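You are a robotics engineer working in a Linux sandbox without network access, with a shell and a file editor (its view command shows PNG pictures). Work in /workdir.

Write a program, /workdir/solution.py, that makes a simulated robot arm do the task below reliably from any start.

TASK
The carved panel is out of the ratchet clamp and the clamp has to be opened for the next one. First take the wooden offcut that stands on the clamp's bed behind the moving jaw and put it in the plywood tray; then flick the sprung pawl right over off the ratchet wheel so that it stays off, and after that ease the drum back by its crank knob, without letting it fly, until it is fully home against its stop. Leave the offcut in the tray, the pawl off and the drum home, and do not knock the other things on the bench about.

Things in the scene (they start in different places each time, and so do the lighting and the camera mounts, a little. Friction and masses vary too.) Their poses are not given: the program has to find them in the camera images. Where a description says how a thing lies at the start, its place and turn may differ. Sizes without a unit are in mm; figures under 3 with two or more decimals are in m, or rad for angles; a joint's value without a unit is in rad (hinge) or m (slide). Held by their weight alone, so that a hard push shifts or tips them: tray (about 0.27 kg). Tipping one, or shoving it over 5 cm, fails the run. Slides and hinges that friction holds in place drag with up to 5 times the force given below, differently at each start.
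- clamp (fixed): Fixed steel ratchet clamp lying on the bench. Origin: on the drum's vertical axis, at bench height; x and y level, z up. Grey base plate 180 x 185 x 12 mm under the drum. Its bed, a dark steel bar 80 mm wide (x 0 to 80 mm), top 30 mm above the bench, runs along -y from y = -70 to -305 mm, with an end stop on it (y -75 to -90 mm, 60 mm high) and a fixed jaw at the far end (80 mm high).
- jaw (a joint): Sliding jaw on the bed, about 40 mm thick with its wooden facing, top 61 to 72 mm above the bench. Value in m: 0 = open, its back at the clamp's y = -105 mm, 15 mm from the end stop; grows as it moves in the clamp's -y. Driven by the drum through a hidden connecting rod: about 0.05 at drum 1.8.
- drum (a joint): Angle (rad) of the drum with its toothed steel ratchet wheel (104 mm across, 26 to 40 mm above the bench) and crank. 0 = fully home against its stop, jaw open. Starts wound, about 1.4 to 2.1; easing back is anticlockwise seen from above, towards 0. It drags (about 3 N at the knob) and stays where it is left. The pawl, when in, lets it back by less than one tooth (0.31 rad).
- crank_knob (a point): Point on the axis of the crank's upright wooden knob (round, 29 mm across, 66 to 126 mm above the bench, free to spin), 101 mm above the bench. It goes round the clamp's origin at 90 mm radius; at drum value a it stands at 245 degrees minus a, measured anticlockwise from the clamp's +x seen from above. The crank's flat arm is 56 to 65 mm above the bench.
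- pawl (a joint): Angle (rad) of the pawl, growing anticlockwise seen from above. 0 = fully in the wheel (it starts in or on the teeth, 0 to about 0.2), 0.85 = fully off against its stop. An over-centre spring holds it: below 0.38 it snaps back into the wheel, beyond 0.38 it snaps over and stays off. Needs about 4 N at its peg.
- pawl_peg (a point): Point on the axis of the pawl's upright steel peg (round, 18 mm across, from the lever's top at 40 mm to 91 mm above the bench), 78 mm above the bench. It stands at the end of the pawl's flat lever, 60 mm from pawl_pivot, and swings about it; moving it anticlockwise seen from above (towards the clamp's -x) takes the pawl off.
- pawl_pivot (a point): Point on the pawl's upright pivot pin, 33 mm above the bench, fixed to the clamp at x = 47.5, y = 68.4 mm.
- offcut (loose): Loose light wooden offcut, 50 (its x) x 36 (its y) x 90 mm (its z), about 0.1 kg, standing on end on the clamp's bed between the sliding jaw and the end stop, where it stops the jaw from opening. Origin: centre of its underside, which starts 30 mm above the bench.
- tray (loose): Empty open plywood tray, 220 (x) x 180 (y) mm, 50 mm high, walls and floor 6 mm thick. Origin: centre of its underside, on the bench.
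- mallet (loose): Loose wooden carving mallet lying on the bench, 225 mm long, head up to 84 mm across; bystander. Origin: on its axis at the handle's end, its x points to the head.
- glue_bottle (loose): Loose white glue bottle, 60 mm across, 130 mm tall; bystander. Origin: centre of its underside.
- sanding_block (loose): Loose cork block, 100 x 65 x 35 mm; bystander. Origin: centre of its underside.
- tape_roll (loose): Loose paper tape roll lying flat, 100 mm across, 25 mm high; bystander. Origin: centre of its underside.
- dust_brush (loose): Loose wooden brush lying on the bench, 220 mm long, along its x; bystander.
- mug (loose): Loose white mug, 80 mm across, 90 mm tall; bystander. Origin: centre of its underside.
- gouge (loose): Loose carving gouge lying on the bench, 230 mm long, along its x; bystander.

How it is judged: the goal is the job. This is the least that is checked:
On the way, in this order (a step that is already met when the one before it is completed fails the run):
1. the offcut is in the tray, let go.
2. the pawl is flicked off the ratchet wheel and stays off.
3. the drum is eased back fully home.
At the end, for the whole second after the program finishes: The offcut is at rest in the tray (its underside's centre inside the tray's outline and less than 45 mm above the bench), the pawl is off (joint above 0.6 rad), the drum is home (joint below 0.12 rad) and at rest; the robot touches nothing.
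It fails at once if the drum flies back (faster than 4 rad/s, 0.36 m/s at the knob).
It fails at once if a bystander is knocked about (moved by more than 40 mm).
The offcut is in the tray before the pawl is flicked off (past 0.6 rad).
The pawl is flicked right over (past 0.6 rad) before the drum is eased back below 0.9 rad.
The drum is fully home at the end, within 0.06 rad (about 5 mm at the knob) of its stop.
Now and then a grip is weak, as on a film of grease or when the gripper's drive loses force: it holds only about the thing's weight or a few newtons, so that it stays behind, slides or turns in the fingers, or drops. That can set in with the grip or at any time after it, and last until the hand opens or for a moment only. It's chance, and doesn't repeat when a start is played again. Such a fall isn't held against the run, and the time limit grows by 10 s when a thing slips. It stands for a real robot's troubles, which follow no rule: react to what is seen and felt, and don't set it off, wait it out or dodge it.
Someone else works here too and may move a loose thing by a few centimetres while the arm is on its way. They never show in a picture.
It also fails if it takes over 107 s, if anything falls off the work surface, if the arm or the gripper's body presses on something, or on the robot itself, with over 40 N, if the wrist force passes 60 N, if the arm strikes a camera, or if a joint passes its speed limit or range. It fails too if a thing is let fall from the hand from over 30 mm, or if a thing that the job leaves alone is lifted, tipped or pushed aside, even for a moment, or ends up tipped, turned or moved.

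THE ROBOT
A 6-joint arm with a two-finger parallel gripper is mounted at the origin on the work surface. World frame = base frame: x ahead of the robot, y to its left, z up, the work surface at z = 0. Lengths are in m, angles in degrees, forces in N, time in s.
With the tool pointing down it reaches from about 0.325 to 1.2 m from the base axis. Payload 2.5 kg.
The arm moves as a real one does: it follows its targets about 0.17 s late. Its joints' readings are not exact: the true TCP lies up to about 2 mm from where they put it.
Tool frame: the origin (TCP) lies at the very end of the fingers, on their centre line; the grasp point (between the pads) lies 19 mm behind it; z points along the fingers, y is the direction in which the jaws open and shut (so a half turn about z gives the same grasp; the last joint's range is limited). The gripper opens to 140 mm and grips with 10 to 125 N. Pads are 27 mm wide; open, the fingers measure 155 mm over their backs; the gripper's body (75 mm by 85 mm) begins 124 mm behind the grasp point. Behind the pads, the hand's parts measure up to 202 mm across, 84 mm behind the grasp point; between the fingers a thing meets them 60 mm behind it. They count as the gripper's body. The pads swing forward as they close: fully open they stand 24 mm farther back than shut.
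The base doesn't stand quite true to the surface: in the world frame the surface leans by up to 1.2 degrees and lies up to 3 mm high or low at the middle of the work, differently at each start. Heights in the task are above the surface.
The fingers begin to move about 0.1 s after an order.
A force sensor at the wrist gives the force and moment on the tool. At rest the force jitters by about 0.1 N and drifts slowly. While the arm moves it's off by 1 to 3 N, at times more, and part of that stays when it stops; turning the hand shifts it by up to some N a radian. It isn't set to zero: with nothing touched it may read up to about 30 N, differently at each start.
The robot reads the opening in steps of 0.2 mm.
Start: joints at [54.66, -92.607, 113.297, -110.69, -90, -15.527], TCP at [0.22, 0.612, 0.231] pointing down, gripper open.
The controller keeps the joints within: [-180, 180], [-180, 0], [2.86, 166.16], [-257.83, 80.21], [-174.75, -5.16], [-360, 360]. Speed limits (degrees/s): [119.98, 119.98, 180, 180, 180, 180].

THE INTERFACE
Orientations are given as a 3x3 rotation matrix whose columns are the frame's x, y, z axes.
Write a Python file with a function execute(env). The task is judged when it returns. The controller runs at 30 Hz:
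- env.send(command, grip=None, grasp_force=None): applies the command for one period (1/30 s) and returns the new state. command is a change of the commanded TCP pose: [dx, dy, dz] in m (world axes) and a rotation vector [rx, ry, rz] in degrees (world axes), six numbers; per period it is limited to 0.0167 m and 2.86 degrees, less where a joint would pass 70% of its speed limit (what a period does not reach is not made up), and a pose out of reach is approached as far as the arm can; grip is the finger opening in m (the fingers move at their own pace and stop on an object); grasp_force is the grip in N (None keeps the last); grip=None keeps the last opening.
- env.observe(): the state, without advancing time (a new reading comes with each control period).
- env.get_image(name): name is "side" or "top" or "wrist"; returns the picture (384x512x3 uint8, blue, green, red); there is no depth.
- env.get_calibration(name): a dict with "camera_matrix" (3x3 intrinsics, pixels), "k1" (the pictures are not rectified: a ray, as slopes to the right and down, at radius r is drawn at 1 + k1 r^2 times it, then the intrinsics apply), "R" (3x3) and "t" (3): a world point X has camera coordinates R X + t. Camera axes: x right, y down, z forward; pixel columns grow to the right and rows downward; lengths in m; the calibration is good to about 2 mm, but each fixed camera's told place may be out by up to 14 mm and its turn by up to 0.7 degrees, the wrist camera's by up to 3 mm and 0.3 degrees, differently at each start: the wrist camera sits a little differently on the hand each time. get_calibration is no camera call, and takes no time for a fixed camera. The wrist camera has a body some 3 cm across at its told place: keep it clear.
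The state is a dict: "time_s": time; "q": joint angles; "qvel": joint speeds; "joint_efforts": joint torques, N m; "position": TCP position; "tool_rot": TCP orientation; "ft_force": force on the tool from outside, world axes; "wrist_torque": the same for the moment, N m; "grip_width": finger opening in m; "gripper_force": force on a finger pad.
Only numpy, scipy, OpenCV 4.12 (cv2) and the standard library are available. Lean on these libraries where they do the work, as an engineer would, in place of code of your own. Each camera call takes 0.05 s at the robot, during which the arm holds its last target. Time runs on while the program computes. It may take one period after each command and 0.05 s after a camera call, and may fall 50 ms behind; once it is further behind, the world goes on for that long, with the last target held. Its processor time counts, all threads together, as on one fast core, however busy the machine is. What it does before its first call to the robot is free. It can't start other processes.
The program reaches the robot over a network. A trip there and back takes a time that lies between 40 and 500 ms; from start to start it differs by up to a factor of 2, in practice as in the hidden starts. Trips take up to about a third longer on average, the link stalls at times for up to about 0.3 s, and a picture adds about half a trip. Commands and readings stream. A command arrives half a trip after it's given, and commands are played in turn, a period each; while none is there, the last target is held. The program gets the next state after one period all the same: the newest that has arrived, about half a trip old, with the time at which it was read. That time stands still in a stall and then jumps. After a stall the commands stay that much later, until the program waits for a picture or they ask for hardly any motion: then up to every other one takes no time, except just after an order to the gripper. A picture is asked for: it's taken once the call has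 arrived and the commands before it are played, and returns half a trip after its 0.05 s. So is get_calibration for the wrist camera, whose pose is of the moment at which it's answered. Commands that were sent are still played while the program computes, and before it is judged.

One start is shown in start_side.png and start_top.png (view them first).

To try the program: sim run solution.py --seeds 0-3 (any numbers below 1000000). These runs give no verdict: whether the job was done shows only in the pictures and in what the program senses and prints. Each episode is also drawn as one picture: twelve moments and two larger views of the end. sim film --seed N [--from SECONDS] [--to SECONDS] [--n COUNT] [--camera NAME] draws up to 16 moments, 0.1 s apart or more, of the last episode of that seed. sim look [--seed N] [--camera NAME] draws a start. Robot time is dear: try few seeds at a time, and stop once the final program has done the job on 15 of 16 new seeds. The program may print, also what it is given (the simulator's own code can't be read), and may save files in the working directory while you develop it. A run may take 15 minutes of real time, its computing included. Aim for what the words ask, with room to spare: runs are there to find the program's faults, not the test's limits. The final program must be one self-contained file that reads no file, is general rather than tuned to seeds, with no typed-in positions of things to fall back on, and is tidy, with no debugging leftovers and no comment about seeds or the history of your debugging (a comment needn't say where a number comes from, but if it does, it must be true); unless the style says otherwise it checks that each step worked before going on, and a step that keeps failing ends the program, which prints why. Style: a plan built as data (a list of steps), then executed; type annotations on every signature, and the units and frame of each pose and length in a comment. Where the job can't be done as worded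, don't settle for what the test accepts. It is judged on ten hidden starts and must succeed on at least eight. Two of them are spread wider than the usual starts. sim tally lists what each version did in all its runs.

View /workdir/start_side.png

View /workdir/start_top.png

```bash
cd /workdir; ls -la; sim --help; sim run --help; sim look --help; sim film --help; nproc; python3 -V
```

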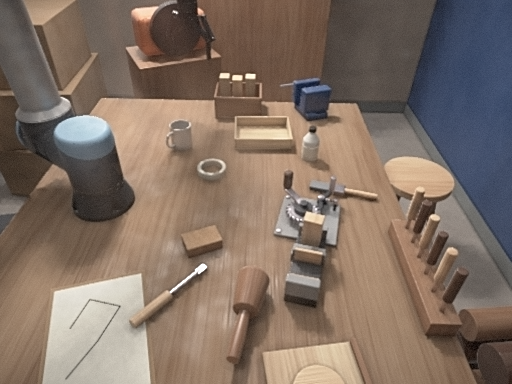

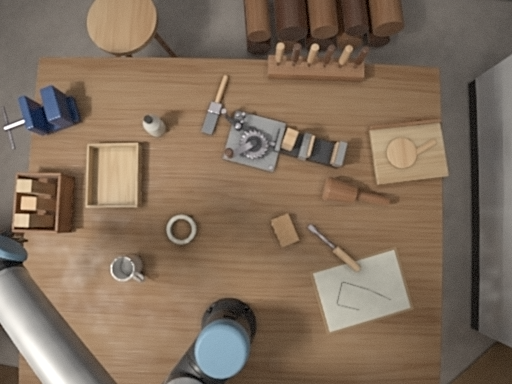

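```text
total 576
drwxr-xr-x  3 agent agent   4096 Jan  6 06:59 .
drwxr-xr-x 23 root  root    4096 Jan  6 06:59 ..
drwxr-xr-x  2 agent agent   4096 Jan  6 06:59 pics
-rw-r--r--  1 agent agent 292211 Jan  1  1970 start_side.png
-rw-r--r--  1 agent agent 280647 Jan  1  1970 start_top.png
usage: sim [-h] {run,look,film,tally} ...

positional arguments:
  {run,look,film,tally}

options:
  -h, --help            show this help message and exit
usage: sim run [-h] [--seeds SEEDS] [--film] program

positional arguments:
  program

options:
  -h, --help     show this help message and exit
  --seeds SEEDS
  --film
usage: sim look [-h] [--seed SEED] [--camera CAMERA]

options:
  -h, --help       show this help message and exit
  --seed SEED
  --camera CAMERA
usage: sim film [-h] [--seed SEED] [--from START] [--to STOP] [--n N]
                [--camera CAMERA]

options:
  -h, --help       show this help message and exit
  --seed SEED
  --from START
  --to STOP
  --n N
  --camera CAMERA
4
Python 3.13.15
```

```bash
cd /workdir; for s in 0 1 2 3 4 5; do sim look --seed $s --camera top; done; sim look --seed 0 --camera wrist; sim look --seed 0; ls -la pics; sim tally; python3 -c "import cv2,scipy,numpy;print(cv2.__version__,scipy.__version__,numpy.__version__)"; pip list 2>/dev/null
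```

```text
picture: /workdir/pics/look_1.png
picture: /workdir/pics/look_2.png
picture: /workdir/pics/look_3.png
picture: /workdir/pics/look_4.png
picture: /workdir/pics/look_5.png
picture: /workdir/pics/look_6.png
picture: /workdir/pics/look_7.png
picture: /workdir/pics/look_8.png
total 2240
drwxr-xr-x 2 agent agent   4096 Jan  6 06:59 .
drwxr-xr-x 3 agent agent   4096 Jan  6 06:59 ..
-rw-r--r-- 1 agent agent 279949 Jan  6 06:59 look_1.png
-rw-r--r-- 1 agent agent 280125 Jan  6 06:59 look_2.png
-rw-r--r-- 1 agent agent 283300 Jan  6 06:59 look_3.png
-rw-r--r-- 1 agent agent 284724 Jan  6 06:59 look_4.png
-rw-r--r-- 1 agent agent 277421 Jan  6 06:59 look_5.png
-rw-r--r-- 1 agent agent 281576 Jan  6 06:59 look_6.png
-rw-r--r-- 1 agent agent 284929 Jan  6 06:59 look_7.png
-rw-r--r-- 1 agent agent 296354 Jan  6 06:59 look_8.png
no runs yet
4.12.0 1.16.1 2.3.5
```

```bash
cd /workdir; python3 -c "
import cv2,numpy as np
im=[cv2.imread(f'pics/look_{i}.png') for i in range(1,9)]
print([i.shape for i in im])
cv2.imwrite('m.png',np.vstack([np.hstack(im[0:3]),np.hstack(im[3:6]),np.hstack(im[6:8]+[im[0]*0])]))"
```

View /workdir/m.png

```text
[(384, 512, 3), (384, 512, 3), (384, 512, 3), (384, 512, 3), (384, 512, 3), (384, 512, 3), (384, 512, 3), (384, 512, 3)]
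```

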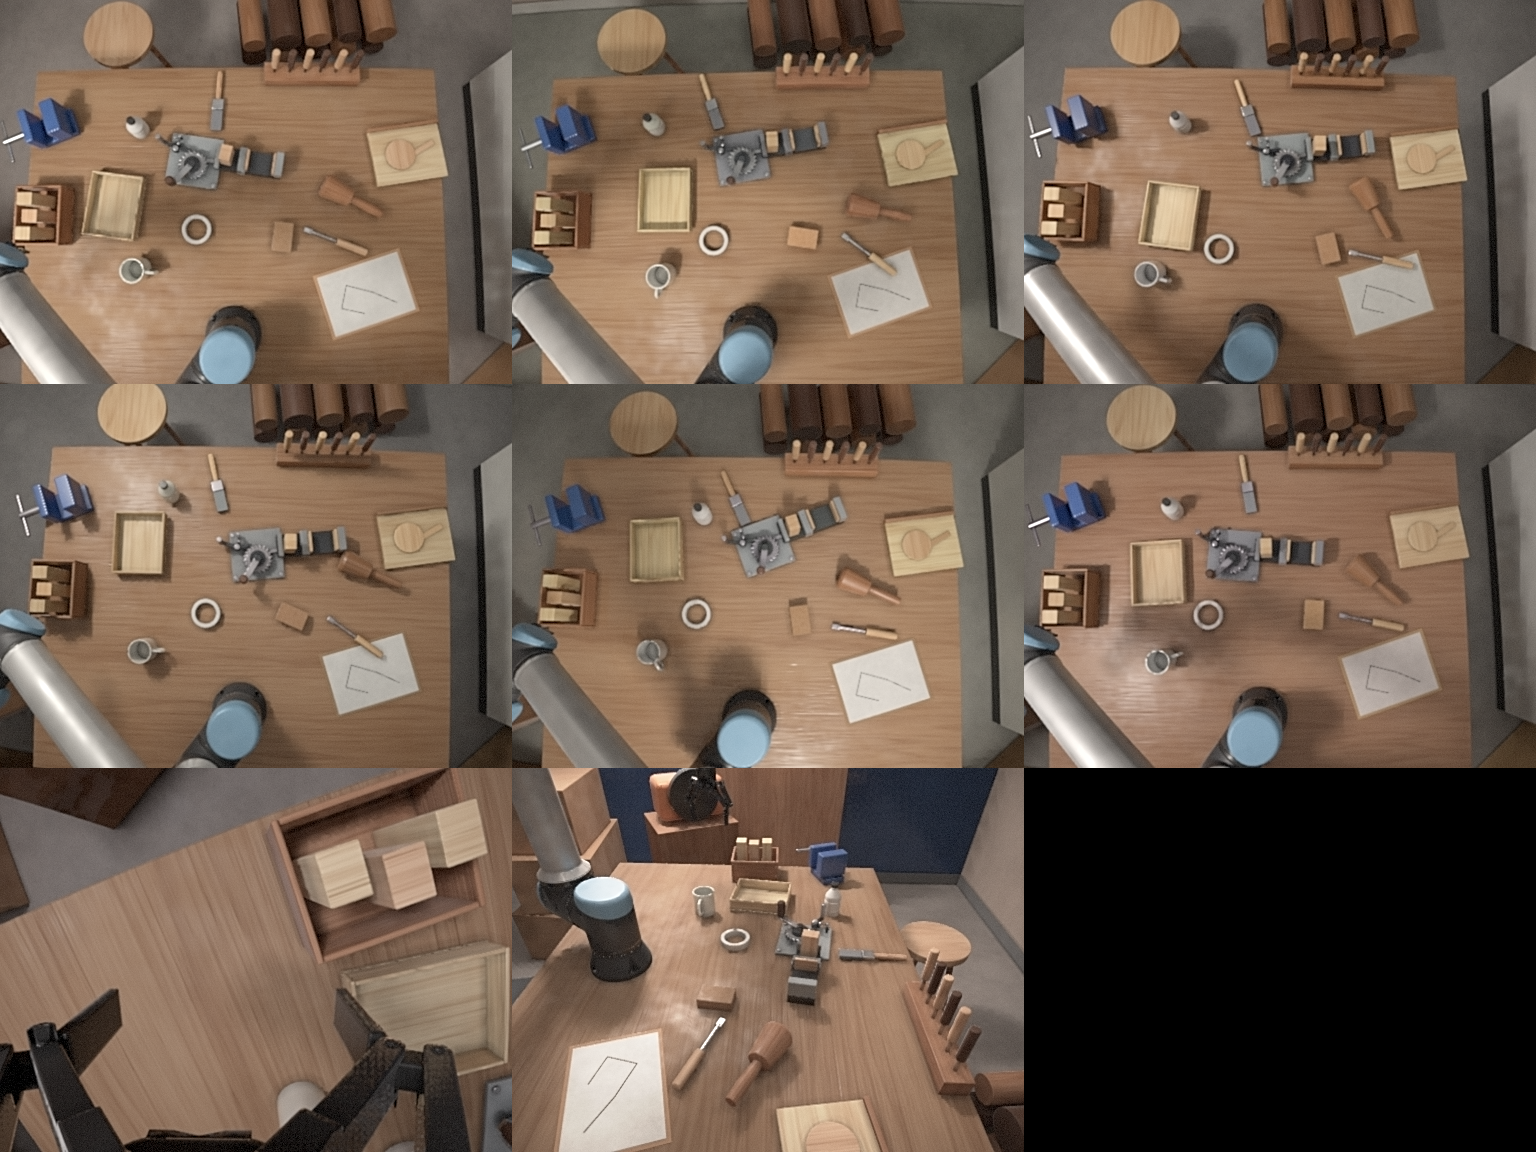

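```bash
cd /workdir; mkdir -p data; cat > probe.py <<'E'
import numpy as np, cv2, pickle, time, os
from scipy.spatial.transform import Rotation as Ro
def execute(env):
    np.set_printoptions(precision=4,suppress=True)
    s=env.observe(); print(s)
    D={'s0':s,'w':[]}
    for n in ('top','side','wrist'):
        t=env.observe()['time_s']
        D[n]=(env.get_image(n),env.get_calibration(n)); print(n,D[n][1],env.observe()['time_s']-t)
    c=D['wrist'][1]; R=np.array(c['R']);t=np.array(c['t']);T=np.array(s['tool_rot']);p=np.array(s['position'])
    print('cam in tool',T.T@(-R.T@t-p),T.T@R.T)
    cur=[p.copy(),T.copy()]
    def go(P,Rm):
        dp=np.array(P)-cur[0]; dr=Ro.from_matrix(Rm@cur[1].T).as_rotvec(degrees=True)
        n=int(max(np.linalg.norm(dp)/0.008,np.linalg.norm(dr)/1.4,10))
        u=np.linspace(0,1,n+1); u=u*u*(3-2*u)
        for d in np.diff(u): env.send(list(dp*d)+list(dr*d))
        cur[0]=np.array(P);cur[1]=Rm
        for i in range(15): s=env.send([0]*6)
        im=env.get_image('wrist');c=env.get_calibration('wrist');s=env.observe()
        print(s['time_s'],s['position'],s['q'],s['ft_force'])
        D['w'].append((im,c,s))
    def down(a):
        a=np.radians(a); x=np.array([np.cos(a),np.sin(a),0]);z=np.array([0,0,-1.]);return np.c_[x,np.cross(z,x),z]
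    a0=np.degrees(np.arctan2(T[1,0],T[0,0]));print('yaw',a0)
    go([0.42,0.38,0.28],T)
    go([0.55,0.05,0.28],T)
    go([0.55,0.05,0.2],down(a0-45))
    D['top2']=env.get_image('top')
    pickle.dump(D,open('data/p%d.pkl'%len(os.listdir('data')),'wb'))
E
sim run probe.py --seeds 0
```

```text
seed 0: ran (8.47 s)
  peaks (forces smoothed over 0.04 s; joint_speed as a share of its limit): {'wrist_N': 1.44, 'joint_speed': 0.34}
  printed:
    {'time_s': 0.0, 'q': array([  54.659 ,  -92.6078,  113.299 , -110.6893,  -90.0003,  -15.5303]), 'qvel': array([ 0.0383, -0.0236, -0.1195, -0.01  , -0.1306, -0.0051]), 'joint_efforts': array([  0.0272, -40.7949, -44.5528,  -4.2619,  -0.0301,   0.0084]), 'position': array([0.2203, 0.6115, 0.2312]), 'tool_rot': array([[ 0.3389,  0.9408, -0.    ],
           [ 0.9408, -0.3389, -0.    ],
           [-0.    , -0.    , -1.    ]]), 'ft_force': array([  3.8982,   7.5762, -12.6955]), 'wrist_torque': array([ 0.1879, -0.2317, -0.0798]), 'gripper_force': 0.0, 'grip_width': 0.13991900000000002}
    top {'camera_matrix': array([[373.1621,   0.    , 257.1806],
           [  0.    , 373.1621, 195.2117],
           [  0.    ,   0.    ,   1.    ]]), 'k1': -0.07776433929817898, 'R': array([[-0.013 , -0.9999, -0.01  ],
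           [-0.9946,  0.014 , -0.1027],
           [ 0.1028,  0.0086, -0.9947]]), 't': array([-0.0756,  0.4799,  1.2682])} 0.1583
    side {'camera_matrix': array([[388.2267,   0.    , 254.9521],
           [  0.    , 388.2267, 192.8268],
           [  0.    ,   0.    ,   1.    ]]), 'k1': 0.01290136189511689, 'R': array([[ 0.9996,  0.0269,  0.0012],
           [ 0.0174, -0.6126, -0.7902],
           [-0.0205,  0.79  , -0.6128]]), 't': array([-0.464 ,  0.0115,  1.2634])} 0.2
    wrist {'camera_matrix': array([[327.2119,   0.    , 250.6902],
           [  0.    , 327.2119, 190.1782],
           [  0.    ,   0.    ,   1.    ]]), 'k1': -0.08262457982320637, 'R': array([[ 0.9413, -0.3376,  0.0006],
           [-0.3278, -0.9135,  0.2408],
           [-0.0808, -0.2268, -0.9706]]), 't': array([-0.0174,  0.5993,  0.6176])} 0.30839999999999995
    cam in tool [ 0.0804  0.0161 -0.2239] [[ 0.0014 -0.9706 -0.2408]
     [ 1.      0.0012  0.0009]
     [-0.0006 -0.2408  0.9706]]
    yaw 70.18924365197842
    2.75 [0.42 0.38 0.28] [  24.2508 -102.7145  116.7555 -104.0409  -89.9986  -45.9372] [  3.712    7.6835 -12.8189]
    5.0333 [0.55 0.05 0.28] [ -13.1665 -104.2351  117.883  -103.6493  -89.9993  -83.3546] [  3.7831   7.6503 -12.7853]
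    6.9167 [0.55 0.05 0.2 ] [ -13.1661 -101.5057  124.3014 -112.8008  -89.9996  -38.3572] [  5.0854   6.7663 -12.6769]
seed 0 drawn, picture: /workdir/pics/film_1_0.png
1 run
```

```bash
cd /workdir; python3 -c "
import cv2,numpy as np,pickle
D=pickle.load(open('data/p0.pkl','rb'))
im=[w[0] for w in D['w']]+[D['top2']]
im=[cv2.resize(i,None,fx=2,fy=2,interpolation=cv2.INTER_CUBIC) for i in im]
cv2.imwrite('m.png',np.vstack([np.hstack(im[0:2]),np.hstack(im[2:4])]))"
```

View /workdir/m.png

View /workdir/pics/film_1_0.png

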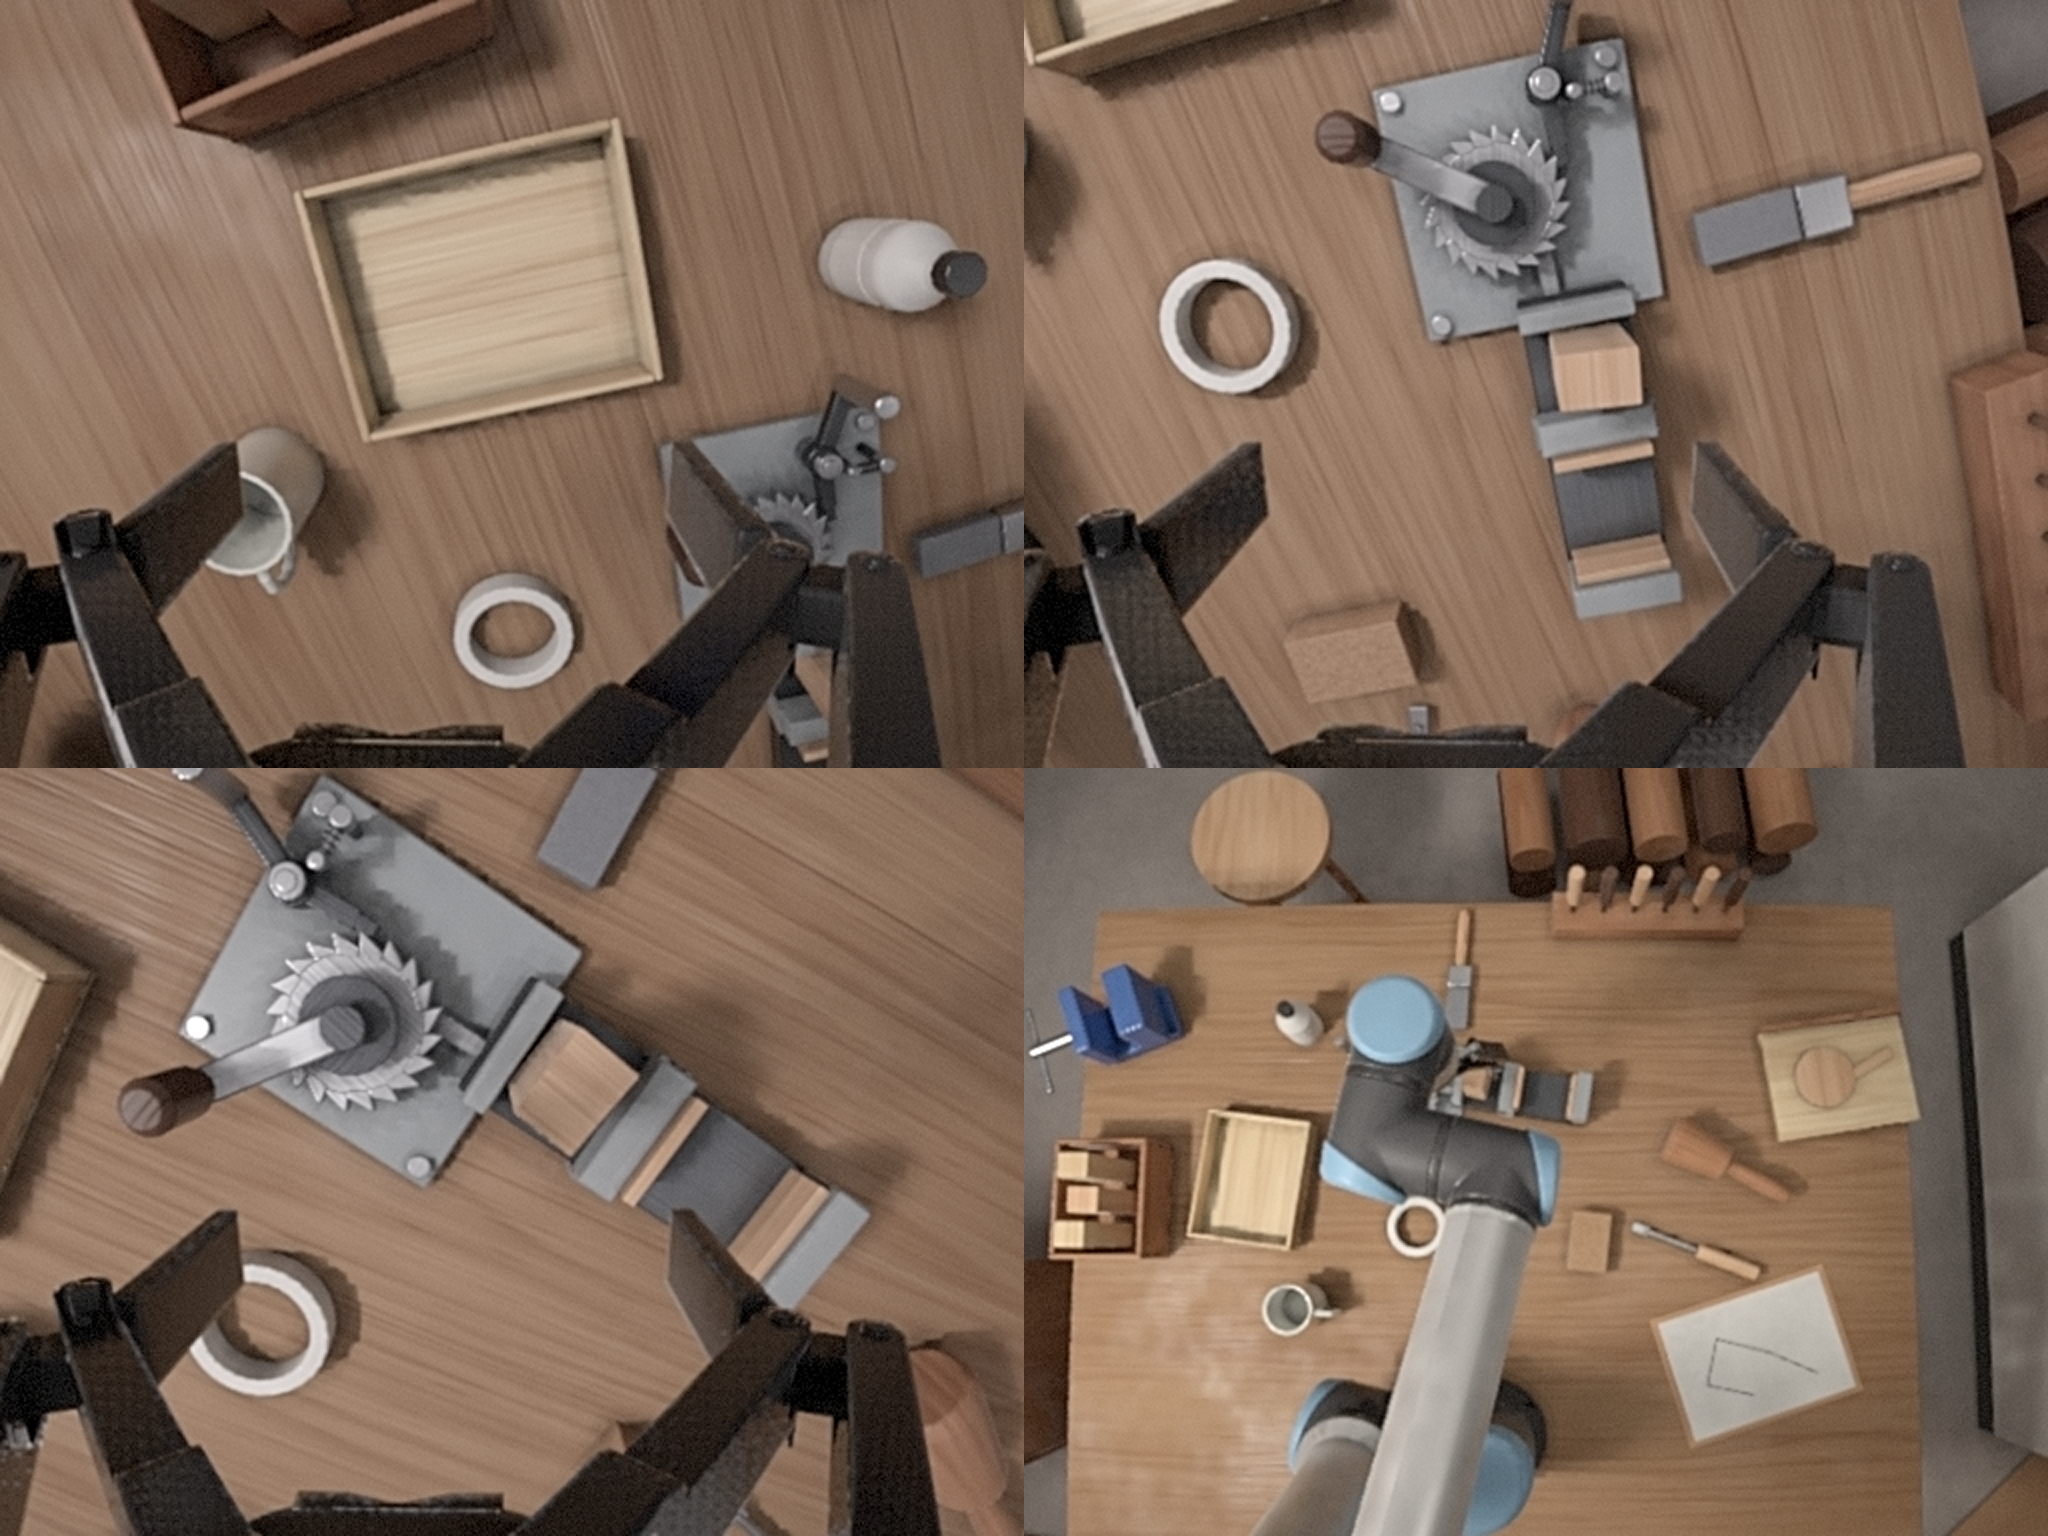

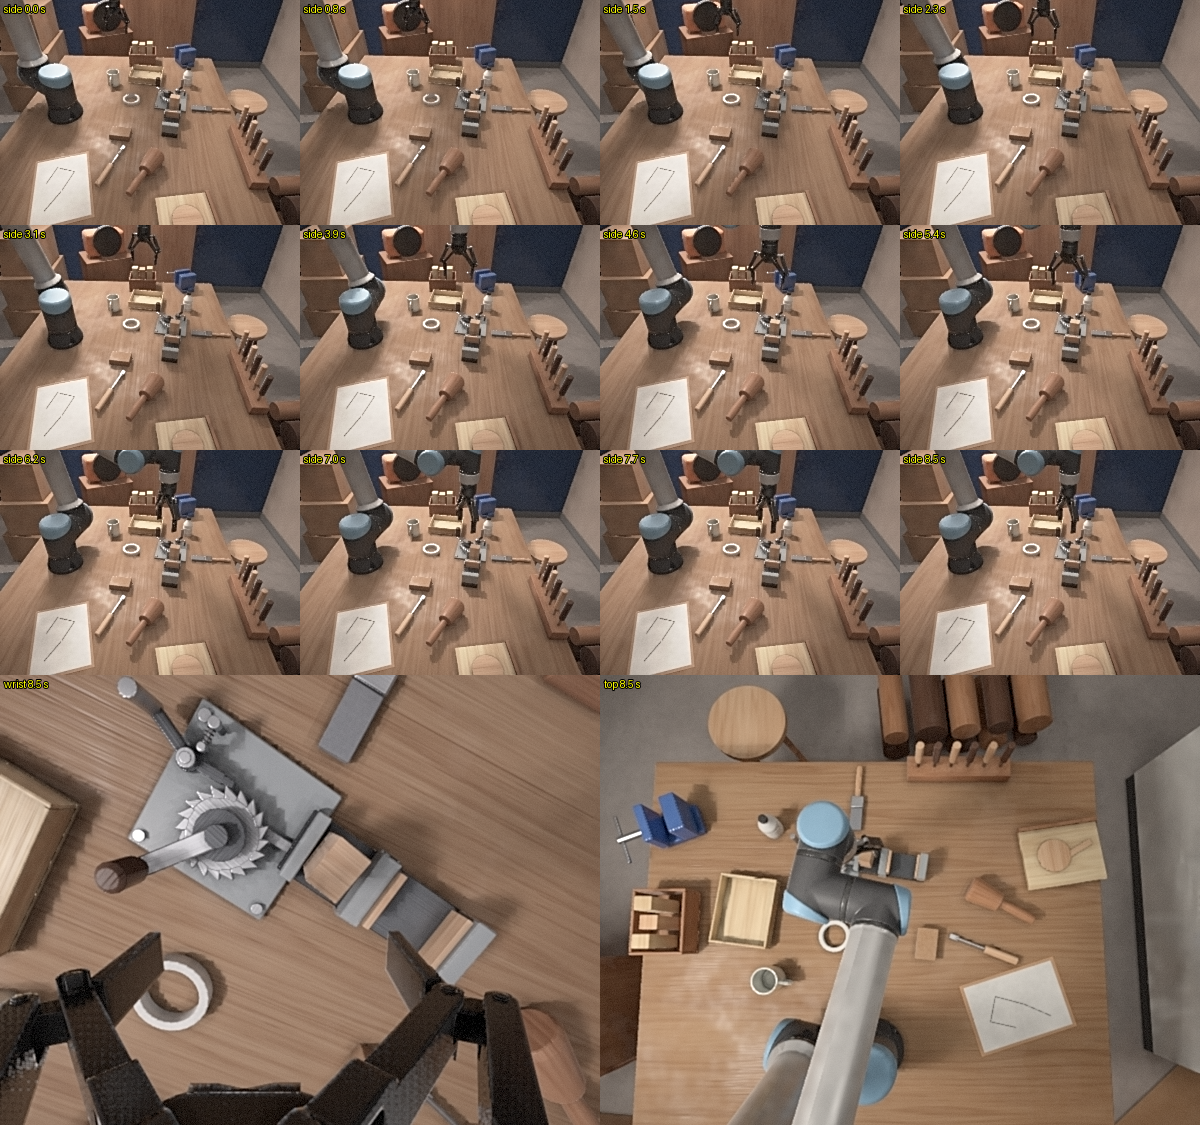

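```bash
cd /workdir; python3 -c "
import cv2,numpy as np,pickle
D=pickle.load(open('data/p0.pkl','rb'))
for k,(i,x0,y0,x1,y1) in enumerate([(1,140,0,380,320),(2,40,0,450,290)]):
  im=D['w'][i][0][y0:y1,x0:x1]
  im=cv2.resize(im,None,fx=4,fy=4,interpolation=cv2.INTER_CUBIC)
  cv2.imwrite(f'm{k}.png',im)
"
```

View /workdir/m0.png

View /workdir/m1.png

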